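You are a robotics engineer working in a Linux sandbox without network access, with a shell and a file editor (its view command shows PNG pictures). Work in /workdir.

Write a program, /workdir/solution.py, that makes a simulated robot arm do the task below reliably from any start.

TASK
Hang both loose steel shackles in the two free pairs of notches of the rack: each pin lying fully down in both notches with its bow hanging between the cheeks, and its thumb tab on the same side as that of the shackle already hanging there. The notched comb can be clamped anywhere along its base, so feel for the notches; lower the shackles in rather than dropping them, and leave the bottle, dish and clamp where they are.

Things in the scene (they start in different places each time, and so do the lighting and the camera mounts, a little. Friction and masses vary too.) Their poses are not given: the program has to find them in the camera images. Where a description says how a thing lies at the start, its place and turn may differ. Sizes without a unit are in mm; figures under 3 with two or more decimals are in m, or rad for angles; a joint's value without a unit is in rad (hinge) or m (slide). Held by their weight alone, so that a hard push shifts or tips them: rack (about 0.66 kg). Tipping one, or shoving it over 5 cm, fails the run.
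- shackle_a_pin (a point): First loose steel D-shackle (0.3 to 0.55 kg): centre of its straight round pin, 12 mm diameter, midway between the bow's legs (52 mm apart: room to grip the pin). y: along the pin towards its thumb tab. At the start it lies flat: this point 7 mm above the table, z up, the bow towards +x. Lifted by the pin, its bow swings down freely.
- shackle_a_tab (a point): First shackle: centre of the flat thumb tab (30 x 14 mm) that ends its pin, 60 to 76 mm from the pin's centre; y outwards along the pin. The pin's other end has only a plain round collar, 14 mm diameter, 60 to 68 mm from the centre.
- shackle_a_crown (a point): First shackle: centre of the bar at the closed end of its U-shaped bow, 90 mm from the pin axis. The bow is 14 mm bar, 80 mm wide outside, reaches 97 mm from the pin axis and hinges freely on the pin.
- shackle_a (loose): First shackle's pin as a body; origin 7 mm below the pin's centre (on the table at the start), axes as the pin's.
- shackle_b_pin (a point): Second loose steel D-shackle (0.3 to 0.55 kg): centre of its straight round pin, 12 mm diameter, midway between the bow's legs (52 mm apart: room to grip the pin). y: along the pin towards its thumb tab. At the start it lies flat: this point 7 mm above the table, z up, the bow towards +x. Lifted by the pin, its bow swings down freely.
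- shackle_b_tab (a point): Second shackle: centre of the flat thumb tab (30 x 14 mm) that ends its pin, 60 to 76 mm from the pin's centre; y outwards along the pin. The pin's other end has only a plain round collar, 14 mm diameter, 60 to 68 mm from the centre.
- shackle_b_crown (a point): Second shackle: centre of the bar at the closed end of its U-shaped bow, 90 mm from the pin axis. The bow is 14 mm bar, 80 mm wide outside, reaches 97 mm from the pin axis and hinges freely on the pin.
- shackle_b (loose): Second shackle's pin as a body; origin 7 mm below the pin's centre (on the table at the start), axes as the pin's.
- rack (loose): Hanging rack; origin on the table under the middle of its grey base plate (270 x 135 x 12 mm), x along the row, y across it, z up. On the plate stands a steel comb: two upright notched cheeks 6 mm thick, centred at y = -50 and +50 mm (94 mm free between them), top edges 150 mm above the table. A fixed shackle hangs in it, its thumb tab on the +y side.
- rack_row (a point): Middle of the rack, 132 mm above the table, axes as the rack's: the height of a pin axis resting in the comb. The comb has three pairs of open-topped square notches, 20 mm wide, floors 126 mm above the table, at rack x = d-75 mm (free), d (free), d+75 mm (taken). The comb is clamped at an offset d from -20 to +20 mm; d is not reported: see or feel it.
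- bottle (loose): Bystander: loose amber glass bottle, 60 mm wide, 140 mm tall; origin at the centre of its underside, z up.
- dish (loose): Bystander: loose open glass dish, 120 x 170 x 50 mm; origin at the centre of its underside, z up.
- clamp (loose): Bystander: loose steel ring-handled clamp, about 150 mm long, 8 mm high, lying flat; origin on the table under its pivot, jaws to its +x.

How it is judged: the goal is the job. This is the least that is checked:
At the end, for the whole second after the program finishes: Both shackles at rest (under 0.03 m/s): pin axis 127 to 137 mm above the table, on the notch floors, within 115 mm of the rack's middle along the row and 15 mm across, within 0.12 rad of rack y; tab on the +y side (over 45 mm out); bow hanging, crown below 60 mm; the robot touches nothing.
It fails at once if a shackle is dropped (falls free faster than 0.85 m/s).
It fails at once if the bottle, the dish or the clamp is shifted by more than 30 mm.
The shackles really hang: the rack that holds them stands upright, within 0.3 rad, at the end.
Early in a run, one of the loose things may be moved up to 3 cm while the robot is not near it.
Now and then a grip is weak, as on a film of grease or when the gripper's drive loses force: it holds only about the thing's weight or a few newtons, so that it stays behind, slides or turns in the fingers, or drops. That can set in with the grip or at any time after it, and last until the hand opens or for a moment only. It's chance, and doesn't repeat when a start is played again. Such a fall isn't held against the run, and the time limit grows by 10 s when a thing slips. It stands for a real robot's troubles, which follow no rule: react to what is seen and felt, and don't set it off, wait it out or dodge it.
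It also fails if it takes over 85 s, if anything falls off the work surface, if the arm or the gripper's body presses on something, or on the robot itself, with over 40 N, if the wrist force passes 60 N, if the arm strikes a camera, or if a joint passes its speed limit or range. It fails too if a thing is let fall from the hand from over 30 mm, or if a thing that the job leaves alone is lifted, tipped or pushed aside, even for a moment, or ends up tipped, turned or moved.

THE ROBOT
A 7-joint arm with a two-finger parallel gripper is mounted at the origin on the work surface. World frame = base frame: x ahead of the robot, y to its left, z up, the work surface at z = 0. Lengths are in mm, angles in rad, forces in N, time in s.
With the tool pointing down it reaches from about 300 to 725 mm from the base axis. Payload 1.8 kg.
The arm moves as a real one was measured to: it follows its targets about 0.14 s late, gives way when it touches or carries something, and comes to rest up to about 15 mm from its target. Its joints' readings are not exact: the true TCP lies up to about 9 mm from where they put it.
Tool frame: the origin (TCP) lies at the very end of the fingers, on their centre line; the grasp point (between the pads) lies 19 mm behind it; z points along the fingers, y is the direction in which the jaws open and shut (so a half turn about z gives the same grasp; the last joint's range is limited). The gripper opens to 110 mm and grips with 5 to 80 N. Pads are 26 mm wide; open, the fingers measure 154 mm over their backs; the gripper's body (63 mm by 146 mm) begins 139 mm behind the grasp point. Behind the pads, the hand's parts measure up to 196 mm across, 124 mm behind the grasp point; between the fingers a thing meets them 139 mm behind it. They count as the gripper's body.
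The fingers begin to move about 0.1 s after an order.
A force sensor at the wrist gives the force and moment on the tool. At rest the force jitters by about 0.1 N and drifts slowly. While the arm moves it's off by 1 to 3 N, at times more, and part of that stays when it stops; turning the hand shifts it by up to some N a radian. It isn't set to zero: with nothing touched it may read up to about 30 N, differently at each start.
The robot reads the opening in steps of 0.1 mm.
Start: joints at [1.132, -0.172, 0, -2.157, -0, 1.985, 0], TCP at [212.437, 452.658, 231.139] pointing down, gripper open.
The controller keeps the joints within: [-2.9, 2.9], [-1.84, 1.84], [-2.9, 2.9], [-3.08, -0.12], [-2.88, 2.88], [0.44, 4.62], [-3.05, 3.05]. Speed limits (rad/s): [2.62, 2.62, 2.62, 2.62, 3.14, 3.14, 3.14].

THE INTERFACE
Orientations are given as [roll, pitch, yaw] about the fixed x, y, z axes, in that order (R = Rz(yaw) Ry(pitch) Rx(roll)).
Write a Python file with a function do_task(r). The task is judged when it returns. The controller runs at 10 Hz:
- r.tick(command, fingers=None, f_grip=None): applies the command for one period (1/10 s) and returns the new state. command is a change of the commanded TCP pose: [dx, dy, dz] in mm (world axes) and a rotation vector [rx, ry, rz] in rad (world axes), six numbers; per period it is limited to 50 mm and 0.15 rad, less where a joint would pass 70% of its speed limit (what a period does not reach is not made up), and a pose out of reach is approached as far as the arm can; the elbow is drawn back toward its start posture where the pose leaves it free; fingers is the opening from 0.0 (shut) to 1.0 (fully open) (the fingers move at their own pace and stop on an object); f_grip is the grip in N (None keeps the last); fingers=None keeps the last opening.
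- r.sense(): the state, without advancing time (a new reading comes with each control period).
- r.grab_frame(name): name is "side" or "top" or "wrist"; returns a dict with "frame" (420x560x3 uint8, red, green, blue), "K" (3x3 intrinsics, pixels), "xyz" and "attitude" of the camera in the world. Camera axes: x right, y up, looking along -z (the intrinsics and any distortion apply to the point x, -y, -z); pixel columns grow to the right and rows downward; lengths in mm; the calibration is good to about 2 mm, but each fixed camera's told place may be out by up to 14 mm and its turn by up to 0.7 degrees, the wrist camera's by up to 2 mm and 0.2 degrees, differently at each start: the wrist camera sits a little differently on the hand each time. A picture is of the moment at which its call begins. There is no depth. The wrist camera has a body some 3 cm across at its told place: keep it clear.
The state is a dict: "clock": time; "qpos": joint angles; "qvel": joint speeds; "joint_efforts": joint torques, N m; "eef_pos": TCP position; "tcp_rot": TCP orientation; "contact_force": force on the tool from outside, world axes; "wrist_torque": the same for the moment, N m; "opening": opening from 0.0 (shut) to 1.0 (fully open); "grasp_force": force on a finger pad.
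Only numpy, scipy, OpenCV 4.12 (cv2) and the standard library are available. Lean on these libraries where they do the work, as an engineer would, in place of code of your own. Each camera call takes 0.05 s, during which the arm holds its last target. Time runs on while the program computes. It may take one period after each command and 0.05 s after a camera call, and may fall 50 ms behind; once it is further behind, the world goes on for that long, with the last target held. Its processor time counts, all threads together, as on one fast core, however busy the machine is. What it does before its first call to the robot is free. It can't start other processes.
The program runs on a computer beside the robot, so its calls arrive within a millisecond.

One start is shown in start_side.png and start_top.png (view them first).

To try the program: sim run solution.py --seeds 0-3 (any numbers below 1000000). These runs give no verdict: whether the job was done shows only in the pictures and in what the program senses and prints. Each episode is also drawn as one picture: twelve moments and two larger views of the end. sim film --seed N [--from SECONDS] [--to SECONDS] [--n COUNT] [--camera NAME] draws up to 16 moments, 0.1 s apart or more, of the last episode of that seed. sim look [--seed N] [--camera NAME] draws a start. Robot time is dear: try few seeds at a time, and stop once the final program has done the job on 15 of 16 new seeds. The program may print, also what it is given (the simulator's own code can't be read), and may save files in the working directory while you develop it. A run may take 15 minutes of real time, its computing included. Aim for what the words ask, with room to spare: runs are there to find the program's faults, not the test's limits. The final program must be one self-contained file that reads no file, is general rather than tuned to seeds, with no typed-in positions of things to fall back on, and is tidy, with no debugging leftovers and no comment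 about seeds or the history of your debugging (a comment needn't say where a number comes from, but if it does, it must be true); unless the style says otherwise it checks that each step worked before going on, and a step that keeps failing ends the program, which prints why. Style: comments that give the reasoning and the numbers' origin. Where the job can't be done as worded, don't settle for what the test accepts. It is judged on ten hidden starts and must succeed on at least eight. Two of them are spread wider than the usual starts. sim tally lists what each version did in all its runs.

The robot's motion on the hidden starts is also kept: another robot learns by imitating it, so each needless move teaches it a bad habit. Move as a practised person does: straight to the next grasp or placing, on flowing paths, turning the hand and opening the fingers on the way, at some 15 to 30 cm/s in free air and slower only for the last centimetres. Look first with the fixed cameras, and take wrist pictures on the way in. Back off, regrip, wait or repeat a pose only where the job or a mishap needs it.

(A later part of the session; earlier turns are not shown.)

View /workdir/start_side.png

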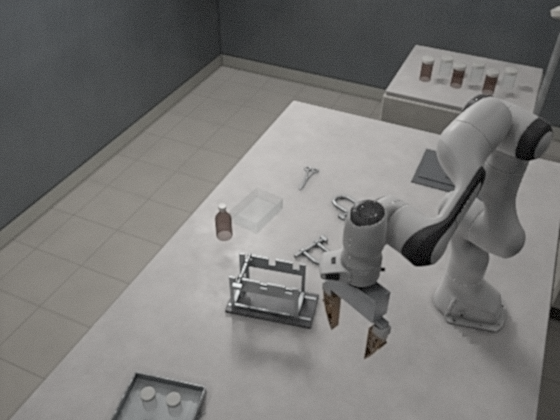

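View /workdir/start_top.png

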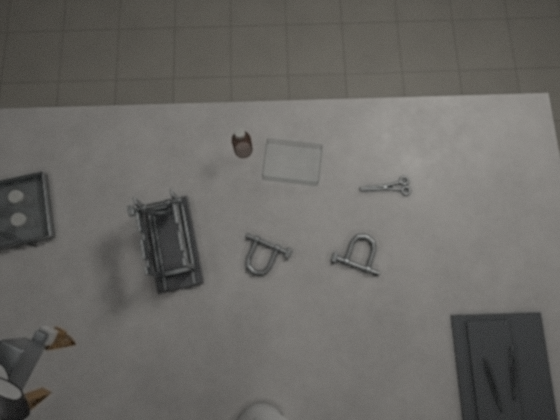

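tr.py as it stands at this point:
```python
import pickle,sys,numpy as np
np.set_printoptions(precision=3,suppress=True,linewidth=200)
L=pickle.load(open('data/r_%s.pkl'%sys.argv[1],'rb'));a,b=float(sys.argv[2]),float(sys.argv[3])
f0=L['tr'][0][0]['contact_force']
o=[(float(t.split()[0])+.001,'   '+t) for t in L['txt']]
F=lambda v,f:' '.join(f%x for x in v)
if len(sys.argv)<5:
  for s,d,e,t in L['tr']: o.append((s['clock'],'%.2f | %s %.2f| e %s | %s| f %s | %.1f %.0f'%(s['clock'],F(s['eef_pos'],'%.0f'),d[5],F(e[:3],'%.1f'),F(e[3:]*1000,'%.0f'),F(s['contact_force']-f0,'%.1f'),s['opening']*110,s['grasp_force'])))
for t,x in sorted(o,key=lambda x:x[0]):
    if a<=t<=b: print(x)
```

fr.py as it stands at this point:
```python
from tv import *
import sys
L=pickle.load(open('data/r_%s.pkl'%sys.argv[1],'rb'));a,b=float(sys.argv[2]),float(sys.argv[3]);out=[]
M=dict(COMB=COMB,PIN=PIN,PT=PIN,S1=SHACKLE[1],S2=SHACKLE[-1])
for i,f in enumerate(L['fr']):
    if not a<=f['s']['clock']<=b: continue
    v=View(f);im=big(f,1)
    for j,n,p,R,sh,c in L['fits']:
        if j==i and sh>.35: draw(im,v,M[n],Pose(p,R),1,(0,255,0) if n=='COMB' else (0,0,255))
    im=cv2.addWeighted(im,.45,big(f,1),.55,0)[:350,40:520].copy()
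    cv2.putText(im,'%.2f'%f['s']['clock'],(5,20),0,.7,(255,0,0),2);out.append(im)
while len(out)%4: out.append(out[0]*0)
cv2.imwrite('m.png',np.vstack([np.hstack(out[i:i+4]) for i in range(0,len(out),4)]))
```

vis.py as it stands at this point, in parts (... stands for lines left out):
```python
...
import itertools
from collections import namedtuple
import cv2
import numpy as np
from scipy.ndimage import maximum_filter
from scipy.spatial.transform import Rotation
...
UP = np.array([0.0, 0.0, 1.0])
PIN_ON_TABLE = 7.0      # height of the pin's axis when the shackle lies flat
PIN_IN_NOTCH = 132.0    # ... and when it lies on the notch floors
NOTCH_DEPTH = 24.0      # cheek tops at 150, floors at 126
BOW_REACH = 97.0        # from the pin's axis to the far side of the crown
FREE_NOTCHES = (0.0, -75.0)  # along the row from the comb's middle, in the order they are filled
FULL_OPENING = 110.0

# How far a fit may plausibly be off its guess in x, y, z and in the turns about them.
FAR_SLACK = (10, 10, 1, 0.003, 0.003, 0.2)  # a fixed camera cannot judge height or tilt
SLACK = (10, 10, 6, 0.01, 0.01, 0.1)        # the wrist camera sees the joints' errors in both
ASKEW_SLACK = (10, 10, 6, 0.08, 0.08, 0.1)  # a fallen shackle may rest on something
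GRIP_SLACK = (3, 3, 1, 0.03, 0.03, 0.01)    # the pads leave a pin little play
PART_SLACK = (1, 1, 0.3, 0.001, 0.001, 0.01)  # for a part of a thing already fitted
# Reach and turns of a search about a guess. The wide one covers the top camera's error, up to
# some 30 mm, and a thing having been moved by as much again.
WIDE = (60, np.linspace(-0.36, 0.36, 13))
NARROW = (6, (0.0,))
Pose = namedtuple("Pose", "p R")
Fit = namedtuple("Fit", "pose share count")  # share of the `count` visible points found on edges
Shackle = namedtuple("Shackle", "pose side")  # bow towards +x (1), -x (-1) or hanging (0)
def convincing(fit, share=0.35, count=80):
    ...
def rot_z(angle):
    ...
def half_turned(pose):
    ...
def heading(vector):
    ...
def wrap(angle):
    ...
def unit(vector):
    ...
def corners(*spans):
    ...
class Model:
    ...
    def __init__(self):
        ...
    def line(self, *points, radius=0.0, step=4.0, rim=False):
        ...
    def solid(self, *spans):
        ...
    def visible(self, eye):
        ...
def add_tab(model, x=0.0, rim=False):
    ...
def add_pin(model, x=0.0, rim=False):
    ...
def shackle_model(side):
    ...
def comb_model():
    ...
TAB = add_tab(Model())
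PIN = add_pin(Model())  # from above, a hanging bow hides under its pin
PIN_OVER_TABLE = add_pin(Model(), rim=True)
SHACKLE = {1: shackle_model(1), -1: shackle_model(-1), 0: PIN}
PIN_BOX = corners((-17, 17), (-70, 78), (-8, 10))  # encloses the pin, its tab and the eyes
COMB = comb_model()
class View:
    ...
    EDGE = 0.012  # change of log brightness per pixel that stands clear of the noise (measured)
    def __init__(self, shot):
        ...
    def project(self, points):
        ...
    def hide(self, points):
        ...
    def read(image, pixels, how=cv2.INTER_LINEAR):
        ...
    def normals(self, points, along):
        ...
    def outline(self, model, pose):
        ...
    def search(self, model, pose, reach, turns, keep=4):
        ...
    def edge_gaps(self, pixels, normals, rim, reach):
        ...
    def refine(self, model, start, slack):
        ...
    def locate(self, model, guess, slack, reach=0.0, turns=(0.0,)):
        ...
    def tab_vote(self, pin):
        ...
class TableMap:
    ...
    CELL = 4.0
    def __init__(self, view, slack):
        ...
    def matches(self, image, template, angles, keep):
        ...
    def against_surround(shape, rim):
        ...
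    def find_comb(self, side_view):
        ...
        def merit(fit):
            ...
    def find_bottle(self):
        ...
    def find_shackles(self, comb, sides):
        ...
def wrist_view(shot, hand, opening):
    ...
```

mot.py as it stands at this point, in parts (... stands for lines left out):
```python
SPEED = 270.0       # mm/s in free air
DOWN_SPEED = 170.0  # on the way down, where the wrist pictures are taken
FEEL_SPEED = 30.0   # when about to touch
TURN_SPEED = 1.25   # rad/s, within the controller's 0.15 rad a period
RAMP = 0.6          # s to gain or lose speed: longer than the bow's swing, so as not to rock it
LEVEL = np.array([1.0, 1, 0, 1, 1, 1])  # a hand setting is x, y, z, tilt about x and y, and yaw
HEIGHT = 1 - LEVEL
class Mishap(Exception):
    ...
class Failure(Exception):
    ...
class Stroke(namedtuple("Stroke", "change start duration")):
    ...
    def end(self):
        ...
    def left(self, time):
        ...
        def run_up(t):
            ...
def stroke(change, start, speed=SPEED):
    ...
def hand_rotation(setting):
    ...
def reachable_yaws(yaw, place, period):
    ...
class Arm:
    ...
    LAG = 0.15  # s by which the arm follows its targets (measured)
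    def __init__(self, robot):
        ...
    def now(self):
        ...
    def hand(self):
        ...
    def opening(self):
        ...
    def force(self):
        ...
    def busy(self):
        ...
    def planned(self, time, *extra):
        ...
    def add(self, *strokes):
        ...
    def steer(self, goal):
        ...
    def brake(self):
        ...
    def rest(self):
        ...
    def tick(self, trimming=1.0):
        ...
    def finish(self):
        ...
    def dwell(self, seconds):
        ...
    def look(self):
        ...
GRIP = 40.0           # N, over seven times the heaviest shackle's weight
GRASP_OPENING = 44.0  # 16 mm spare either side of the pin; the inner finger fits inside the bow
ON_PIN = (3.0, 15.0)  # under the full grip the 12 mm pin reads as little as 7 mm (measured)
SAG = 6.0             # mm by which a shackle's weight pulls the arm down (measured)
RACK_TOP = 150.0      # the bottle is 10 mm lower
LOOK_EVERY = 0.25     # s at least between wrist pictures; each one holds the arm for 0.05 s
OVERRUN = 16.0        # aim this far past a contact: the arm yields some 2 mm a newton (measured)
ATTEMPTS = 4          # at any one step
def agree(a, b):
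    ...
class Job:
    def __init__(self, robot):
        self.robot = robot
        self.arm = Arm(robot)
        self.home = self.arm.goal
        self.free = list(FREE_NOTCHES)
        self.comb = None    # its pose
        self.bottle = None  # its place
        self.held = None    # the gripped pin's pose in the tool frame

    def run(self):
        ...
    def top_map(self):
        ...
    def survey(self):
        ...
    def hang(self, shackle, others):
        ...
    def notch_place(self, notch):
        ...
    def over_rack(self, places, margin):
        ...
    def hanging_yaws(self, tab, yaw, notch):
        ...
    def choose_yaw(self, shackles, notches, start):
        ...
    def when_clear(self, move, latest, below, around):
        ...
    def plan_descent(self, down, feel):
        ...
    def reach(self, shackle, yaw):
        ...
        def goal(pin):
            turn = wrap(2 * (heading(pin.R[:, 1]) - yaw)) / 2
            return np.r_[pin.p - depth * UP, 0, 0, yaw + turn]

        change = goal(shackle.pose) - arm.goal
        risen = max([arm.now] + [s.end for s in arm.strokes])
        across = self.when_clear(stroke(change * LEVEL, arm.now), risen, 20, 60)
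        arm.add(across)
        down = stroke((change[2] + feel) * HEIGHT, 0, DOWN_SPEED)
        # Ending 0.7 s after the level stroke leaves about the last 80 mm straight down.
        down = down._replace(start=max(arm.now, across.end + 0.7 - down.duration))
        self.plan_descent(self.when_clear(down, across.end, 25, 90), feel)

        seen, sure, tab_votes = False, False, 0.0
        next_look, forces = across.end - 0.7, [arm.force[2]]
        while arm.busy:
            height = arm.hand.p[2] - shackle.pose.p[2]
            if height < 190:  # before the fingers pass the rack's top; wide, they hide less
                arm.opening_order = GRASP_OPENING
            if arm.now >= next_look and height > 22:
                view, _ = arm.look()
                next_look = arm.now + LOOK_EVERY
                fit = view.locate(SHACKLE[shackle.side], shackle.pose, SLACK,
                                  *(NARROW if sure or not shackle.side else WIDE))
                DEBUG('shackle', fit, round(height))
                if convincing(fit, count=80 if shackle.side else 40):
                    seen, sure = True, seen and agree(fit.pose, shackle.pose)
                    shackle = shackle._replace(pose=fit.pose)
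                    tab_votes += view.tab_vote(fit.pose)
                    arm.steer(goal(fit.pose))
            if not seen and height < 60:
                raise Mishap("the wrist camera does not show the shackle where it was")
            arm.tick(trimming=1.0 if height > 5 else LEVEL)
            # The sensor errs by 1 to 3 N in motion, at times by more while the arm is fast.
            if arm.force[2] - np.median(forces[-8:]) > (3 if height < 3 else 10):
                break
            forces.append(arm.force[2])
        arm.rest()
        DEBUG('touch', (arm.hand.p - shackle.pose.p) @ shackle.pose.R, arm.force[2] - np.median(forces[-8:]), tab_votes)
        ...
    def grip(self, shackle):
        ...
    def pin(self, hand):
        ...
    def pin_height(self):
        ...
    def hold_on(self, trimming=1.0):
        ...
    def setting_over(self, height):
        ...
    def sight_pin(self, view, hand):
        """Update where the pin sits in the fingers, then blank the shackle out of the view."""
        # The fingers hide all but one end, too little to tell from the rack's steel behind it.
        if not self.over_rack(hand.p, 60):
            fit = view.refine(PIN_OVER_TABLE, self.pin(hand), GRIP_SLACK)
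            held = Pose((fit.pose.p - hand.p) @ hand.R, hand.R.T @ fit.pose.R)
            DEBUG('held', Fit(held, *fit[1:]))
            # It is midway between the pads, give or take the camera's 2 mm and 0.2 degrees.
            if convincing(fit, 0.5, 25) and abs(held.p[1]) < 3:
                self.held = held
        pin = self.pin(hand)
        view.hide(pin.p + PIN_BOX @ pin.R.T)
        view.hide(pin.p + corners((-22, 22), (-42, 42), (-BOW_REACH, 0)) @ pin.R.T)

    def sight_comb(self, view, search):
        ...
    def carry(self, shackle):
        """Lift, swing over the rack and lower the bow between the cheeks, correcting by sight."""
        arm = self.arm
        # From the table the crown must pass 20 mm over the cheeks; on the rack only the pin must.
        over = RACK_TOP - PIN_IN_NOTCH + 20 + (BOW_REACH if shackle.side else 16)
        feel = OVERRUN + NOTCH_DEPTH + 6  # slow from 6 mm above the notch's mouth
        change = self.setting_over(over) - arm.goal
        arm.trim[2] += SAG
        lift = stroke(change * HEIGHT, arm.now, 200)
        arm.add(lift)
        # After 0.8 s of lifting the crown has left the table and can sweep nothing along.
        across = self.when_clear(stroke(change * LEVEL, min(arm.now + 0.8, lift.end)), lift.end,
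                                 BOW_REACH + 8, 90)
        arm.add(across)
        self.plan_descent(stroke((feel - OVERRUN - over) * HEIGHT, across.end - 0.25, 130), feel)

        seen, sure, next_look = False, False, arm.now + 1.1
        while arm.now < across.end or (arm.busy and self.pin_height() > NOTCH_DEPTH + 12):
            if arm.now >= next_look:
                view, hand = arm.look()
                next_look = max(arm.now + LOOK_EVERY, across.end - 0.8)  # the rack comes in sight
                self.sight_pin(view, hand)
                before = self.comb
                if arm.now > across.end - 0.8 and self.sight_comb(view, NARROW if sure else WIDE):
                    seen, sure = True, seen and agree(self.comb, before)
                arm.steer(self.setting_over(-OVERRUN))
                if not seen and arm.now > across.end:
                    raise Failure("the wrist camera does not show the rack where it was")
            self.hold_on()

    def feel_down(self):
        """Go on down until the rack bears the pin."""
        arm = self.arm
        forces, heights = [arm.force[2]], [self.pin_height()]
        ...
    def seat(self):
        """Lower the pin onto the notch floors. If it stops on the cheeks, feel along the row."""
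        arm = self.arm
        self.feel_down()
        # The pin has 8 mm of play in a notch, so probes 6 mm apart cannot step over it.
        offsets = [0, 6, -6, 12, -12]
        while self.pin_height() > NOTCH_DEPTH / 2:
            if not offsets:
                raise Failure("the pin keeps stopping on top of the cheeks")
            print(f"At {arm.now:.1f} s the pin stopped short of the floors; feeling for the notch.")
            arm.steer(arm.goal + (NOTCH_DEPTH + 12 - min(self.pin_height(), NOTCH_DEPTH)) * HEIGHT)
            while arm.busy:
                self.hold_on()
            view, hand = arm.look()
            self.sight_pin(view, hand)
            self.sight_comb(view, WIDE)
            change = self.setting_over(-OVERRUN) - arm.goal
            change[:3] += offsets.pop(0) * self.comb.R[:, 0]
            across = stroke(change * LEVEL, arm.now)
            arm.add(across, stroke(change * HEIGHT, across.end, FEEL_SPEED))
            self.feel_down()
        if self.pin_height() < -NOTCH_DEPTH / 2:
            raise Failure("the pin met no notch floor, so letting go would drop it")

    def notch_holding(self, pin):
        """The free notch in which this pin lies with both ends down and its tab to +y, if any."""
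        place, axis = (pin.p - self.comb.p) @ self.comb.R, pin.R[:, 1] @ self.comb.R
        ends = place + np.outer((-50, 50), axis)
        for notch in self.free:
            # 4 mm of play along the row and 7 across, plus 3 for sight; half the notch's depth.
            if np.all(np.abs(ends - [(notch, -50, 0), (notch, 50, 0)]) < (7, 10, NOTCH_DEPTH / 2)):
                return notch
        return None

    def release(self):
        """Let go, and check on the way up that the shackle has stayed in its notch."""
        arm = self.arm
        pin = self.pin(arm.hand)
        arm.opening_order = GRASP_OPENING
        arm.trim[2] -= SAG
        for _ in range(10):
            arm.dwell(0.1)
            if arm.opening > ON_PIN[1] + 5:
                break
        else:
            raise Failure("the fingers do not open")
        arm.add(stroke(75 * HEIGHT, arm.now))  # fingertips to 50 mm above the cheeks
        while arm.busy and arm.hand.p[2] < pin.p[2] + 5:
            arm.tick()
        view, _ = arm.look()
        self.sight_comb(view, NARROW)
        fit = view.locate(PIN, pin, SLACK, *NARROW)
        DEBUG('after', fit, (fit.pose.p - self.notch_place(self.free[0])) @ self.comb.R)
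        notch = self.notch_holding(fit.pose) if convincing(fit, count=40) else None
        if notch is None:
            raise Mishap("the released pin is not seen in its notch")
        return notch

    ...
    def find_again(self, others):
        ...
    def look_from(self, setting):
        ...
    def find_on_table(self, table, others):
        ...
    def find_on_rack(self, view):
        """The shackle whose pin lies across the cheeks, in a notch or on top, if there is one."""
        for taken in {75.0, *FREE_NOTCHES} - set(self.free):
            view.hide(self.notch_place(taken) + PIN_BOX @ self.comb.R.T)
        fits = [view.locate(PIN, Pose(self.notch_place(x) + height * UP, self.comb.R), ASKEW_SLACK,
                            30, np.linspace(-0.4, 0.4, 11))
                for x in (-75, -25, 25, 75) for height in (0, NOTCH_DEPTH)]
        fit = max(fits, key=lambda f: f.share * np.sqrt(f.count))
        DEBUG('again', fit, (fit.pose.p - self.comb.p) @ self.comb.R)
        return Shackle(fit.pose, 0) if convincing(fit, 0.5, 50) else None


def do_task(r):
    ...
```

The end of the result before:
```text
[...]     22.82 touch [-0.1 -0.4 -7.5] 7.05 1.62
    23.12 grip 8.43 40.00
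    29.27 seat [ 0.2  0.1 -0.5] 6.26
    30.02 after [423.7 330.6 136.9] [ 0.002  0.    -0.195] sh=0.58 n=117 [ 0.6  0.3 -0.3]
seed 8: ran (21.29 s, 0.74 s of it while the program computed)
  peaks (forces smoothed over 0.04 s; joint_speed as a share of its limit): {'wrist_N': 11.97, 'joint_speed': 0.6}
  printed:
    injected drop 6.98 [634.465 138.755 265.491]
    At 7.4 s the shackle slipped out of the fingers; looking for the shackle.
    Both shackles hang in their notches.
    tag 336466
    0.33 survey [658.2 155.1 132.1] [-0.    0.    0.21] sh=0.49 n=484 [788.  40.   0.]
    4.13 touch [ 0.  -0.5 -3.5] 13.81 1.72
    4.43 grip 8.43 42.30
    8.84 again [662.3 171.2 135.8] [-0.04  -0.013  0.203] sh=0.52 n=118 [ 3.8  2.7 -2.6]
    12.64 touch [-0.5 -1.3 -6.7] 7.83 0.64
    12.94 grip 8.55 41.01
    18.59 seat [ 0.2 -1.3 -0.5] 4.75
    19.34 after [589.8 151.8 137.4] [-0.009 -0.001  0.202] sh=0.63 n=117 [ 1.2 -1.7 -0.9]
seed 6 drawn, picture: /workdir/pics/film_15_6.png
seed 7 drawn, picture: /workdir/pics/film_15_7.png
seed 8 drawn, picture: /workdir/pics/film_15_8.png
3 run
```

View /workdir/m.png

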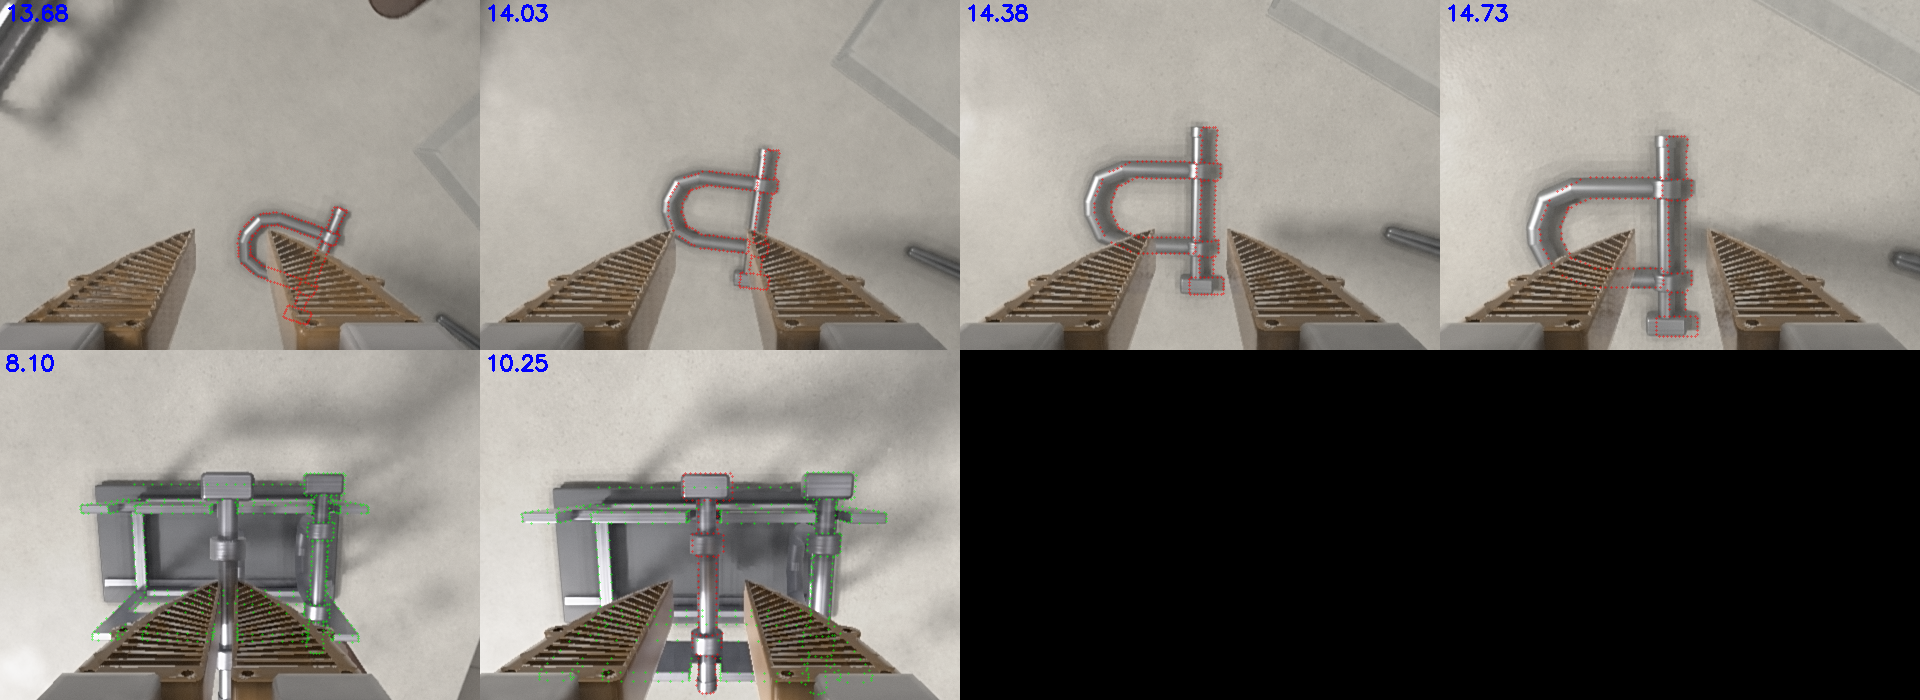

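```bash
cd /workdir; python3 -c "
import cv2,numpy as np;cv2.imwrite('m.png',np.hstack([cv2.resize(cv2.imread('pics/film_15_%d.png'%i),None,fx=.8,fy=.8) for i in (6,7,8)]))"
```

View /workdir/m.png

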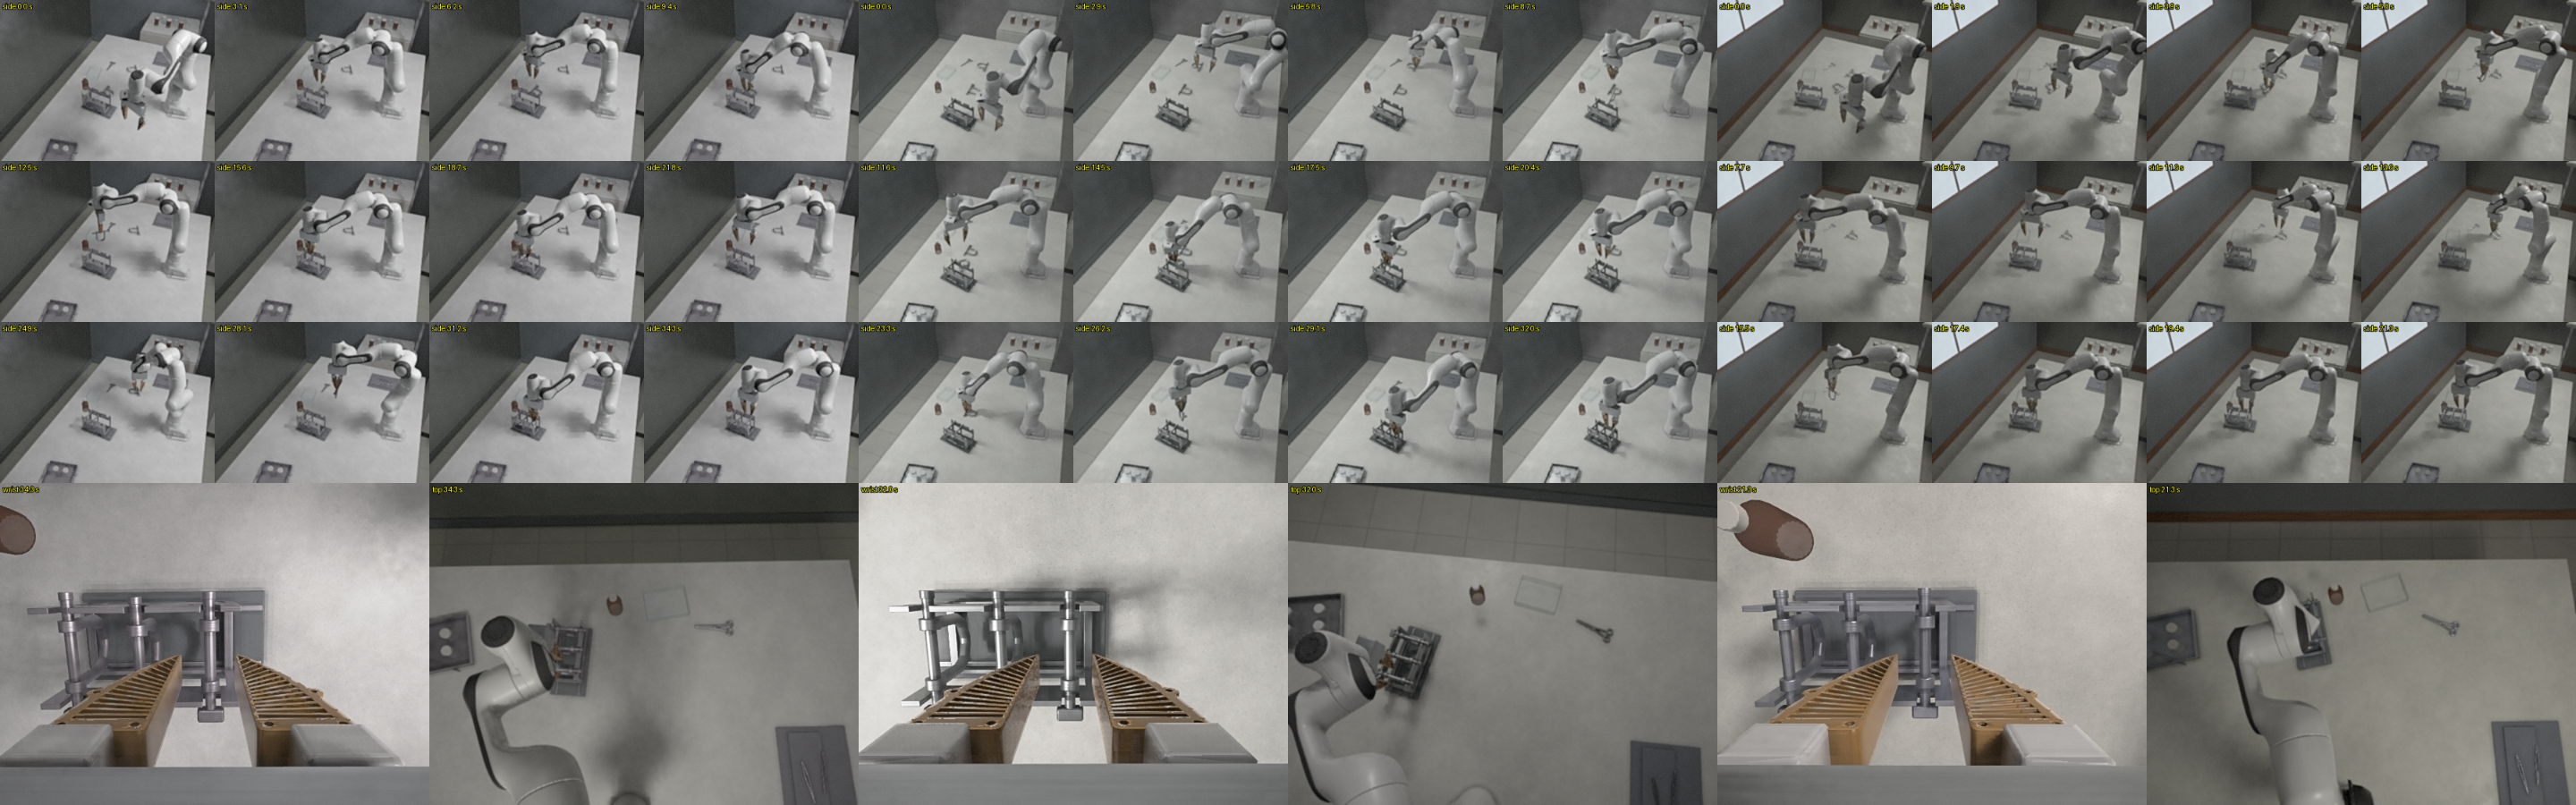

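```bash
cd /workdir; mkdir -p old; cp data/r_* old/; python3 - <<'E'
def rep(a,b):
    global s
    assert a in s,a
    s=s.replace(a,b)
s=open('vis.py').read()
rep("FAR_SLACK = (10, 10, 1, 0.003, 0.003, 0.2)  # a fixed camera cannot judge height or tilt","FLAT_SLACK = (10, 10, 1, 0.003, 0.003, 0.2)  # where height and tilt are better known than seen")
open('vis.py','w').write(s)
s=open('mot.py').read().replace('FAR_SLACK','FLAT_SLACK')
a=s.index("        fits = [view.locate(PIN, Pose(self.notch");b=s.index("        fit = max(fits")
s=s[:a]+'''        fits = []
        for x in (-75, -25, 25, 75):  # four searches of 30 mm reach cover the comb
            guess = Pose(self.notch_place(x) + NOTCH_DEPTH / 2 * UP, self.comb.R)
            for pose in view.search(PIN, guess, 30, np.linspace(-0.5, 0.5, 15)):
                pose = view.refine(PIN, self.resting(pose), FLAT_SLACK).pose
                fits.append(view.locate(PIN, self.resting(pose), FLAT_SLACK, *NARROW))
'''+s[b:]
rep("convincing(fit, 0.5, 50) else None\n",'''convincing(fit, 0.4, 50) else None

    def resting(self, pin):
        """The pin with each end at the height the comb gives it: sight is poor at judging that."""
        ends = self.ends_on_comb(pin)
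        in_notch = np.abs(ends[:, :1] - self.free).min(axis=1) < 9  # its centre is past the corner
        ends[:, 2] = np.where(in_notch, 0, NOTCH_DEPTH)
        axis = unit(ends[1] - ends[0])
        sideways = unit(np.cross(axis, UP))
        return Pose(self.comb.p + self.comb.R @ ends.mean(axis=0),
                    self.comb.R @ np.c_[sideways, axis, np.cross(sideways, axis)])
''')
rep('''        place, axis = (pin.p - self.comb.p) @ self.comb.R, pin.R[:, 1] @ self.comb.R
        ends = place + np.outer((-50, 50), axis)
''','''        ends = self.ends_on_comb(pin)
''')
rep('''    def notch_holding''','''    def ends_on_comb(self, pin):
        """The two points of the pin that belong on the cheeks, in the comb's frame."""
        return (pin.p + np.outer((-50, 50), pin.R[:, 1]) - self.comb.p) @ self.comb.R

    def notch_holding''')
rep("view.locate(PIN, pin, SLACK, *NARROW)","view.locate(PIN, pin, FLAT_SLACK, *NARROW)")
rep("if convincing(fit, count=40) else None","if convincing(fit, 0.3, 40) else None")
rep('''                fit = view.locate(SHACKLE[shackle.side], shackle.pose, SLACK,
                                  *(NARROW if sure or not shackle.side else WIDE))''','''                search = NARROW if sure or not shackle.side else WIDE  # never as far as the next pin
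                fit = view.locate(SHACKLE[shackle.side], shackle.pose,
                                  SLACK if shackle.side else FLAT_SLACK, *search)''')
rep('''            fit = view.refine(PIN_OVER_TABLE, self.pin(hand), GRIP_SLACK)
''','''            pin = self.pin(hand)
            fit = max((view.refine(PIN_OVER_TABLE, Pose(pin.p + slide * pin.R[:, 1], pin.R), GRIP_SLACK)
                       for slide in (0, -4, 4, -8, 8)), key=lambda f: f.share)
''')
rep('''where it was")
            self.hold_on()
''','''where it was")
            self.hold_on()
            if arm.now < across.end:
                forces.append(arm.force)
                self.carrying_force = np.median(forces[-10:], axis=0)
            elif arm.force[2] - self.carrying_force[2] > 7:  # well over its 3 N error in motion
                arm.rest()  # the bow has caught on a cheek
''')
rep("seen, sure, next_look = False, False, arm.now + 1.1","seen, sure, next_look, forces = False, False, arm.now + 1.1, []")
rep("in the tool frame\n","in the tool frame\n        self.carrying_force = None  # the wrist's reading while the shackle hangs free\n")
a=s.index("        # The pin has 8 mm of play");b=s.index("        if self.pin_height() < -NOTCH")
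s=s[:a]+'''        # The pin has 8 mm of play in a notch, so probes 6 mm apart cannot step over it.
        probes, offset = iter((6, -6, 12, -12, 18, -18)), np.zeros(3)
        for tries in itertools.count():
            height = self.pin_height()
            if height < NOTCH_DEPTH / 2 + 3:  # any higher, and one end may be on top of a cheek
                break
            if tries == 6:
                raise Failure("the shackle keeps stopping on top of the cheeks")
            print(f"At {arm.now:.1f} s the pin stopped {height:.0f} mm high; feeling for the notch.")
            if height > NOTCH_DEPTH + 12:  # the rounded bow is pushed towards the gap: go with it
                offset[1] += 6 * np.sign((arm.force - self.carrying_force) @ self.comb.R[:, 1])
            else:
                offset[0] = next(probes)
            arm.steer(arm.goal + 10 * HEIGHT)  # lift off first: the rack slides easily
            while arm.busy:
                self.hold_on()
            view, hand = arm.look()
            self.sight_pin(view, hand)
            self.sight_comb(view, WIDE)
            change = self.setting_over(-OVERRUN) - arm.goal
            change[:3] += self.comb.R @ offset
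            across = stroke(change * LEVEL, arm.now)
            arm.add(across, stroke(change * HEIGHT, across.end, FEEL_SPEED))
            self.feel_down()
'''+s[b:]
open('mot.py','w').write(s)
E
cat > sab2.py <<'E'
_T={'tilt':0.}
def _tag(): return '%d'%int(_L['fr'][0]['xyz'][0]*1000)
_hr=hand_rotation
def hand_rotation(s):
    w=np.clip((150-s[2])/110,0,1)*np.clip((_T.get('y',0)-60-s[1])/50,0,1) if np.any(np.array(s[:3])) else 0
    return _hr(s)@Rotation.from_rotvec([0,w*_T['tilt'],0]).as_matrix()
_re=Job.reach;_gr=Job.grip
def _reach(self,sh,yaw):
    _T['y']=self.comb.p[1];_T['tilt']=TILT.get(_tag(),0)*np.sign(np.cos(heading(sh.pose.R[:,1])-yaw));return _re(self,sh,yaw)
def _grip(self,sh):
    _gr(self,sh)
Job.reach=_reach
_so=Job.setting_over
def _set(self,h):
    s=_so(self,h);s[:3]+=self.comb.R@np.array(OFF.get(_tag(),[(0,0,0)]*2)[2-len(self.free)]);return s
Job.setting_over=_set
E
(cat vis.py mot.py wrap.py sab2.py; cat <<'E'
VERBOSE=0
TILT={'315369':.22};OFF={'356475':[(-11,0,0),(0,16,0)]}
E
) > dev.py; sim run dev.py --seeds 7,9;python3 tr.py 315369 0 50 q | grep held; python3 tr.py 315369 9.3 13; python3 fr.py 315369 5 30
```

View /workdir/m.png

```text
seed 7: ran (24.94 s, 0.59 s of it while the program computed)
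  peaks (forces smoothed over 0.04 s; joint_speed as a share of its limit): {'wrist_N': 7.29, 'joint_speed': 0.52}
  printed:
    At 22.1 s the released pin is not seen in its notch; looking for the shackle.
    Both shackles hang in their notches.
    tag 315369
    0.34 survey [488.8 304.6 132. ] [-0.    -0.    -0.184] sh=0.56 n=515 [784.  84.   0.]
    5.34 touch [ 6.2  1.  -7.5] 5.89 1.07
    5.64 grip 8.55 41.09
    11.49 seat [ 0.4 -0.1 11.8] 4.05
    12.24 after [494.  314.4 148.4] [-0.    -0.001 -0.182] sh=0.44 n=117 [-0.3  4.8 11.1]
    15.24 touch [ 0.  -1.1 -5.9] 5.09 1.32
    15.54 grip 8.55 40.07
    21.39 seat [-0.   0.4 10.9] 3.40
    22.14 after [416.1 316.6 148.4] [-0.01  -0.001 -0.176] sh=0.40 n=117 [-4.7 -3.9 11.4]
    23.49 again [420.5 319.8 136.8] [ 0.01  -0.009 -0.199] sh=0.51 n=119 [-76.2  -0.6  -0.3]
seed 9: ran (25.47 s, 0.28 s of it while the program computed)
  peaks (forces smoothed over 0.04 s; joint_speed as a share of its limit): {'wrist_N': 11.13, 'joint_speed': 0.53}
  printed:
    At 10.4 s the pin stopped 23 mm high; feeling for the notch.
    Both shackles hang in their notches.
    tag 356475
    0.38 survey [523.3 325.4 132. ] [-0.     0.     0.188] sh=0.60 n=499 [832.  60.   0.]
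    5.08 touch [ 1.5  0.9 -7.8] 10.20 2.44
    5.38 grip 8.55 43.33
    10.43 seat [-9.9 -0.7 23.1] 2.50
    13.07 seat [-3.5  0.1 -1.6] 5.53
    13.82 after [509.3 323.4 136.4] [-0.022 -0.002  0.198] sh=0.62 n=117 [-3.5  0.3 -1.5]
    17.12 touch [-0.5 -0.9 -3.4] 5.91 0.50
    17.43 grip 8.43 40.83
    22.77 seat [-0.1 15.6 -0.3] 6.41
    23.52 after [436.9 323.7 136.7] [0.006 0.002 0.189] sh=0.51 n=117 [-0.1  6.6 -0.8]
seed 7 drawn, picture: /workdir/pics/film_17_7.png
seed 9 drawn, picture: /workdir/pics/film_17_9.png
2 run
   6.79 held [-0.2 -1.4 -6.8] [3.134 0.002 1.571] sh=0.38 n=69
   8.94 held [-0.2 -1.4 -6.8] [3.135 0.002 1.571] sh=0.41 n=69
   16.69 held [-5.2 -1.6 -6.9] [ 3.129  0.    -1.574] sh=0.64 n=44
9.39 | 477 275 263 1.39| e 17.2 -0.6 1.2 | -14 6 -2| f -0.4 2.1 -4.5 | 8.5 40
9.49 | 479 294 262 1.39| e 15.4 -1.4 2.5 | -15 4 -2| f -0.7 0.8 -4.1 | 8.5 40
9.59 | 481 306 262 1.38| e 13.7 -2.8 3.5 | -16 -1 -1| f -0.7 2.5 -4.8 | 8.5 40
   9.64 comb [494.4 312.8 136.3] [ 0.004 -0.009 -0.189] sh=0.69 n=331 [481. 306. 262.]
9.74 | 484 314 261 1.38| e 10.3 -4.6 2.4 | -15 -4 -0| f -0.5 0.9 -3.8 | 8.5 40
9.84 | 486 312 259 1.38| e 7.9 -2.7 0.4 | -11 -5 1| f -0.0 1.0 -3.2 | 8.5 40
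9.94 | 489 308 253 1.38| e 5.1 1.4 -2.5 | -3 -9 2| f -0.1 -1.2 -2.9 | 8.5 40
   9.99 comb [494.  312.9 135.8] [ 0.006 -0.01  -0.189] sh=0.63 n=323 [489. 308. 253.]
10.09 | 494 308 240 1.38| e -0.1 1.8 -6.6 | -2 -10 3| f 0.3 -0.5 -3.5 | 8.5 40
10.19 | 496 311 226 1.38| e -2.4 -0.9 -5.9 | -6 -7 3| f 0.0 0.0 -3.9 | 8.5 40
10.29 | 495 313 210 1.38| e -1.4 -3.2 -2.4 | -7 -7 2| f -0.4 1.6 -4.1 | 8.5 40
   10.34 comb [494.2 313.  136.2] [ 0.004 -0.009 -0.19 ] sh=0.66 n=274 [495. 313. 210.]
10.44 | 491 315 188 1.38| e 2.3 -5.6 -0.9 | -7 -8 -0| f 0.2 1.3 -3.9 | 8.5 40
10.54 | 491 317 178 1.38| e 2.4 -7.1 -2.5 | -10 -4 -0| f -0.3 1.7 -2.3 | 8.5 40
10.64 | 492 316 169 1.38| e 1.6 -6.5 -3.2 | -11 -0 -0| f -0.6 3.3 -2.4 | 8.5 40
   10.69 comb [494.3 312.9 136.8] [ 0.003 -0.009 -0.19 ] sh=0.68 n=247 [492. 316. 169.]
10.79 | 494 316 160 1.38| e -0.2 -5.7 -3.9 | -13 1 2| f 0.2 3.5 -3.4 | 8.5 40
10.89 | 495 315 156 1.38| e -1.0 -5.2 -4.0 | -12 2 2| f 0.0 3.6 -3.4 | 8.5 40
10.99 | 494 314 153 1.38| e -0.7 -3.9 -3.1 | -8 0 1| f 1.5 3.4 -3.7 | 8.5 40
11.09 | 493 312 149 1.38| e 0.3 -2.4 -2.0 | -4 -1 1| f 0.6 2.9 -4.8 | 8.5 40
11.19 | 493 311 145 1.38| e 0.9 -1.6 -1.5 | -2 -2 1| f -0.1 3.4 -4.1 | 8.5 40
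11.29 | 493 311 143 1.38| e 0.9 -1.0 -1.6 | -1 -1 1| f -0.6 1.5 -2.3 | 8.5 40
11.39 | 493 310 142 1.38| e 0.4 -0.1 -3.8 | -0 -0 2| f -0.7 1.9 -0.2 | 8.5 40
   11.49 seat [ 0.4 -0.1 11.8] 4.05
11.49 | 494 310 142 1.38| e -0.3 0.2 -6.6 | 0 1 2| f -0.7 1.5 0.6 | 8.5 40
11.59 | 494 309 141 1.38| e -0.3 0.5 0.7 | 1 2 3| f -0.7 1.2 0.1 | 8.5 40
11.69 | 495 308 141 1.38| e -1.0 1.8 1.0 | 4 4 2| f -0.5 0.3 0.6 | 32.9 0
11.79 | 496 306 140 1.38| e -1.9 3.4 1.2 | 5 4 5| f -0.1 -0.2 -0.5 | 42.6 0
11.89 | 496 306 140 1.38| e -2.4 4.3 1.4 | 6 4 6| f -0.5 0.4 -0.3 | 43.9 0
11.99 | 496 306 142 1.38| e -2.6 3.8 2.9 | 7 6 6| f 0.3 0.3 -1.1 | 44.0 0
12.09 | 496 307 148 1.38| e -2.3 3.2 5.3 | 10 5 4| f -0.3 0.5 -1.2 | 44.0 0
12.19 | 496 307 162 1.38| e -2.3 3.1 6.7 | 14 6 3| f 0.3 1.0 -0.4 | 44.0 0
   12.24 comb [493.5 309.7 137.3] [ 0.005 -0.01  -0.184] sh=0.67 n=299 [496. 307. 162.]
   12.24 after [494.  314.4 148.4] [-0.    -0.001 -0.182] sh=0.44 n=117 [-0.3  4.8 11.1]
12.34 | 498 306 189 1.38| e -4.1 3.6 6.5 | 16 14 4| f -0.3 0.5 0.2 | 44.0 0
12.44 | 498 305 204 1.38| e -4.0 4.7 4.2 | 16 17 8| f -1.3 0.0 0.5 | 44.0 0
12.54 | 497 303 215 1.38| e -3.2 4.8 0.4 | 12 16 9| f -0.6 0.3 0.5 | 44.0 0
12.64 | 497 297 219 1.38| e -3.1 4.0 -2.4 | 10 13 6| f -0.4 1.6 -0.1 | 44.0 0
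12.74 | 501 286 219 1.39| e -5.6 1.8 -2.9 | 12 10 2| f 0.6 1.3 0.4 | 44.0 0
12.84 | 504 267 217 1.40| e -7.5 0.5 -0.4 | 18 4 0| f -0.6 2.7 0.8 | 44.0 0
12.94 | 507 241 214 1.41| e -7.9 1.2 2.2 | 24 -4 1| f -1.4 1.4 0.1 | 44.0 0
```

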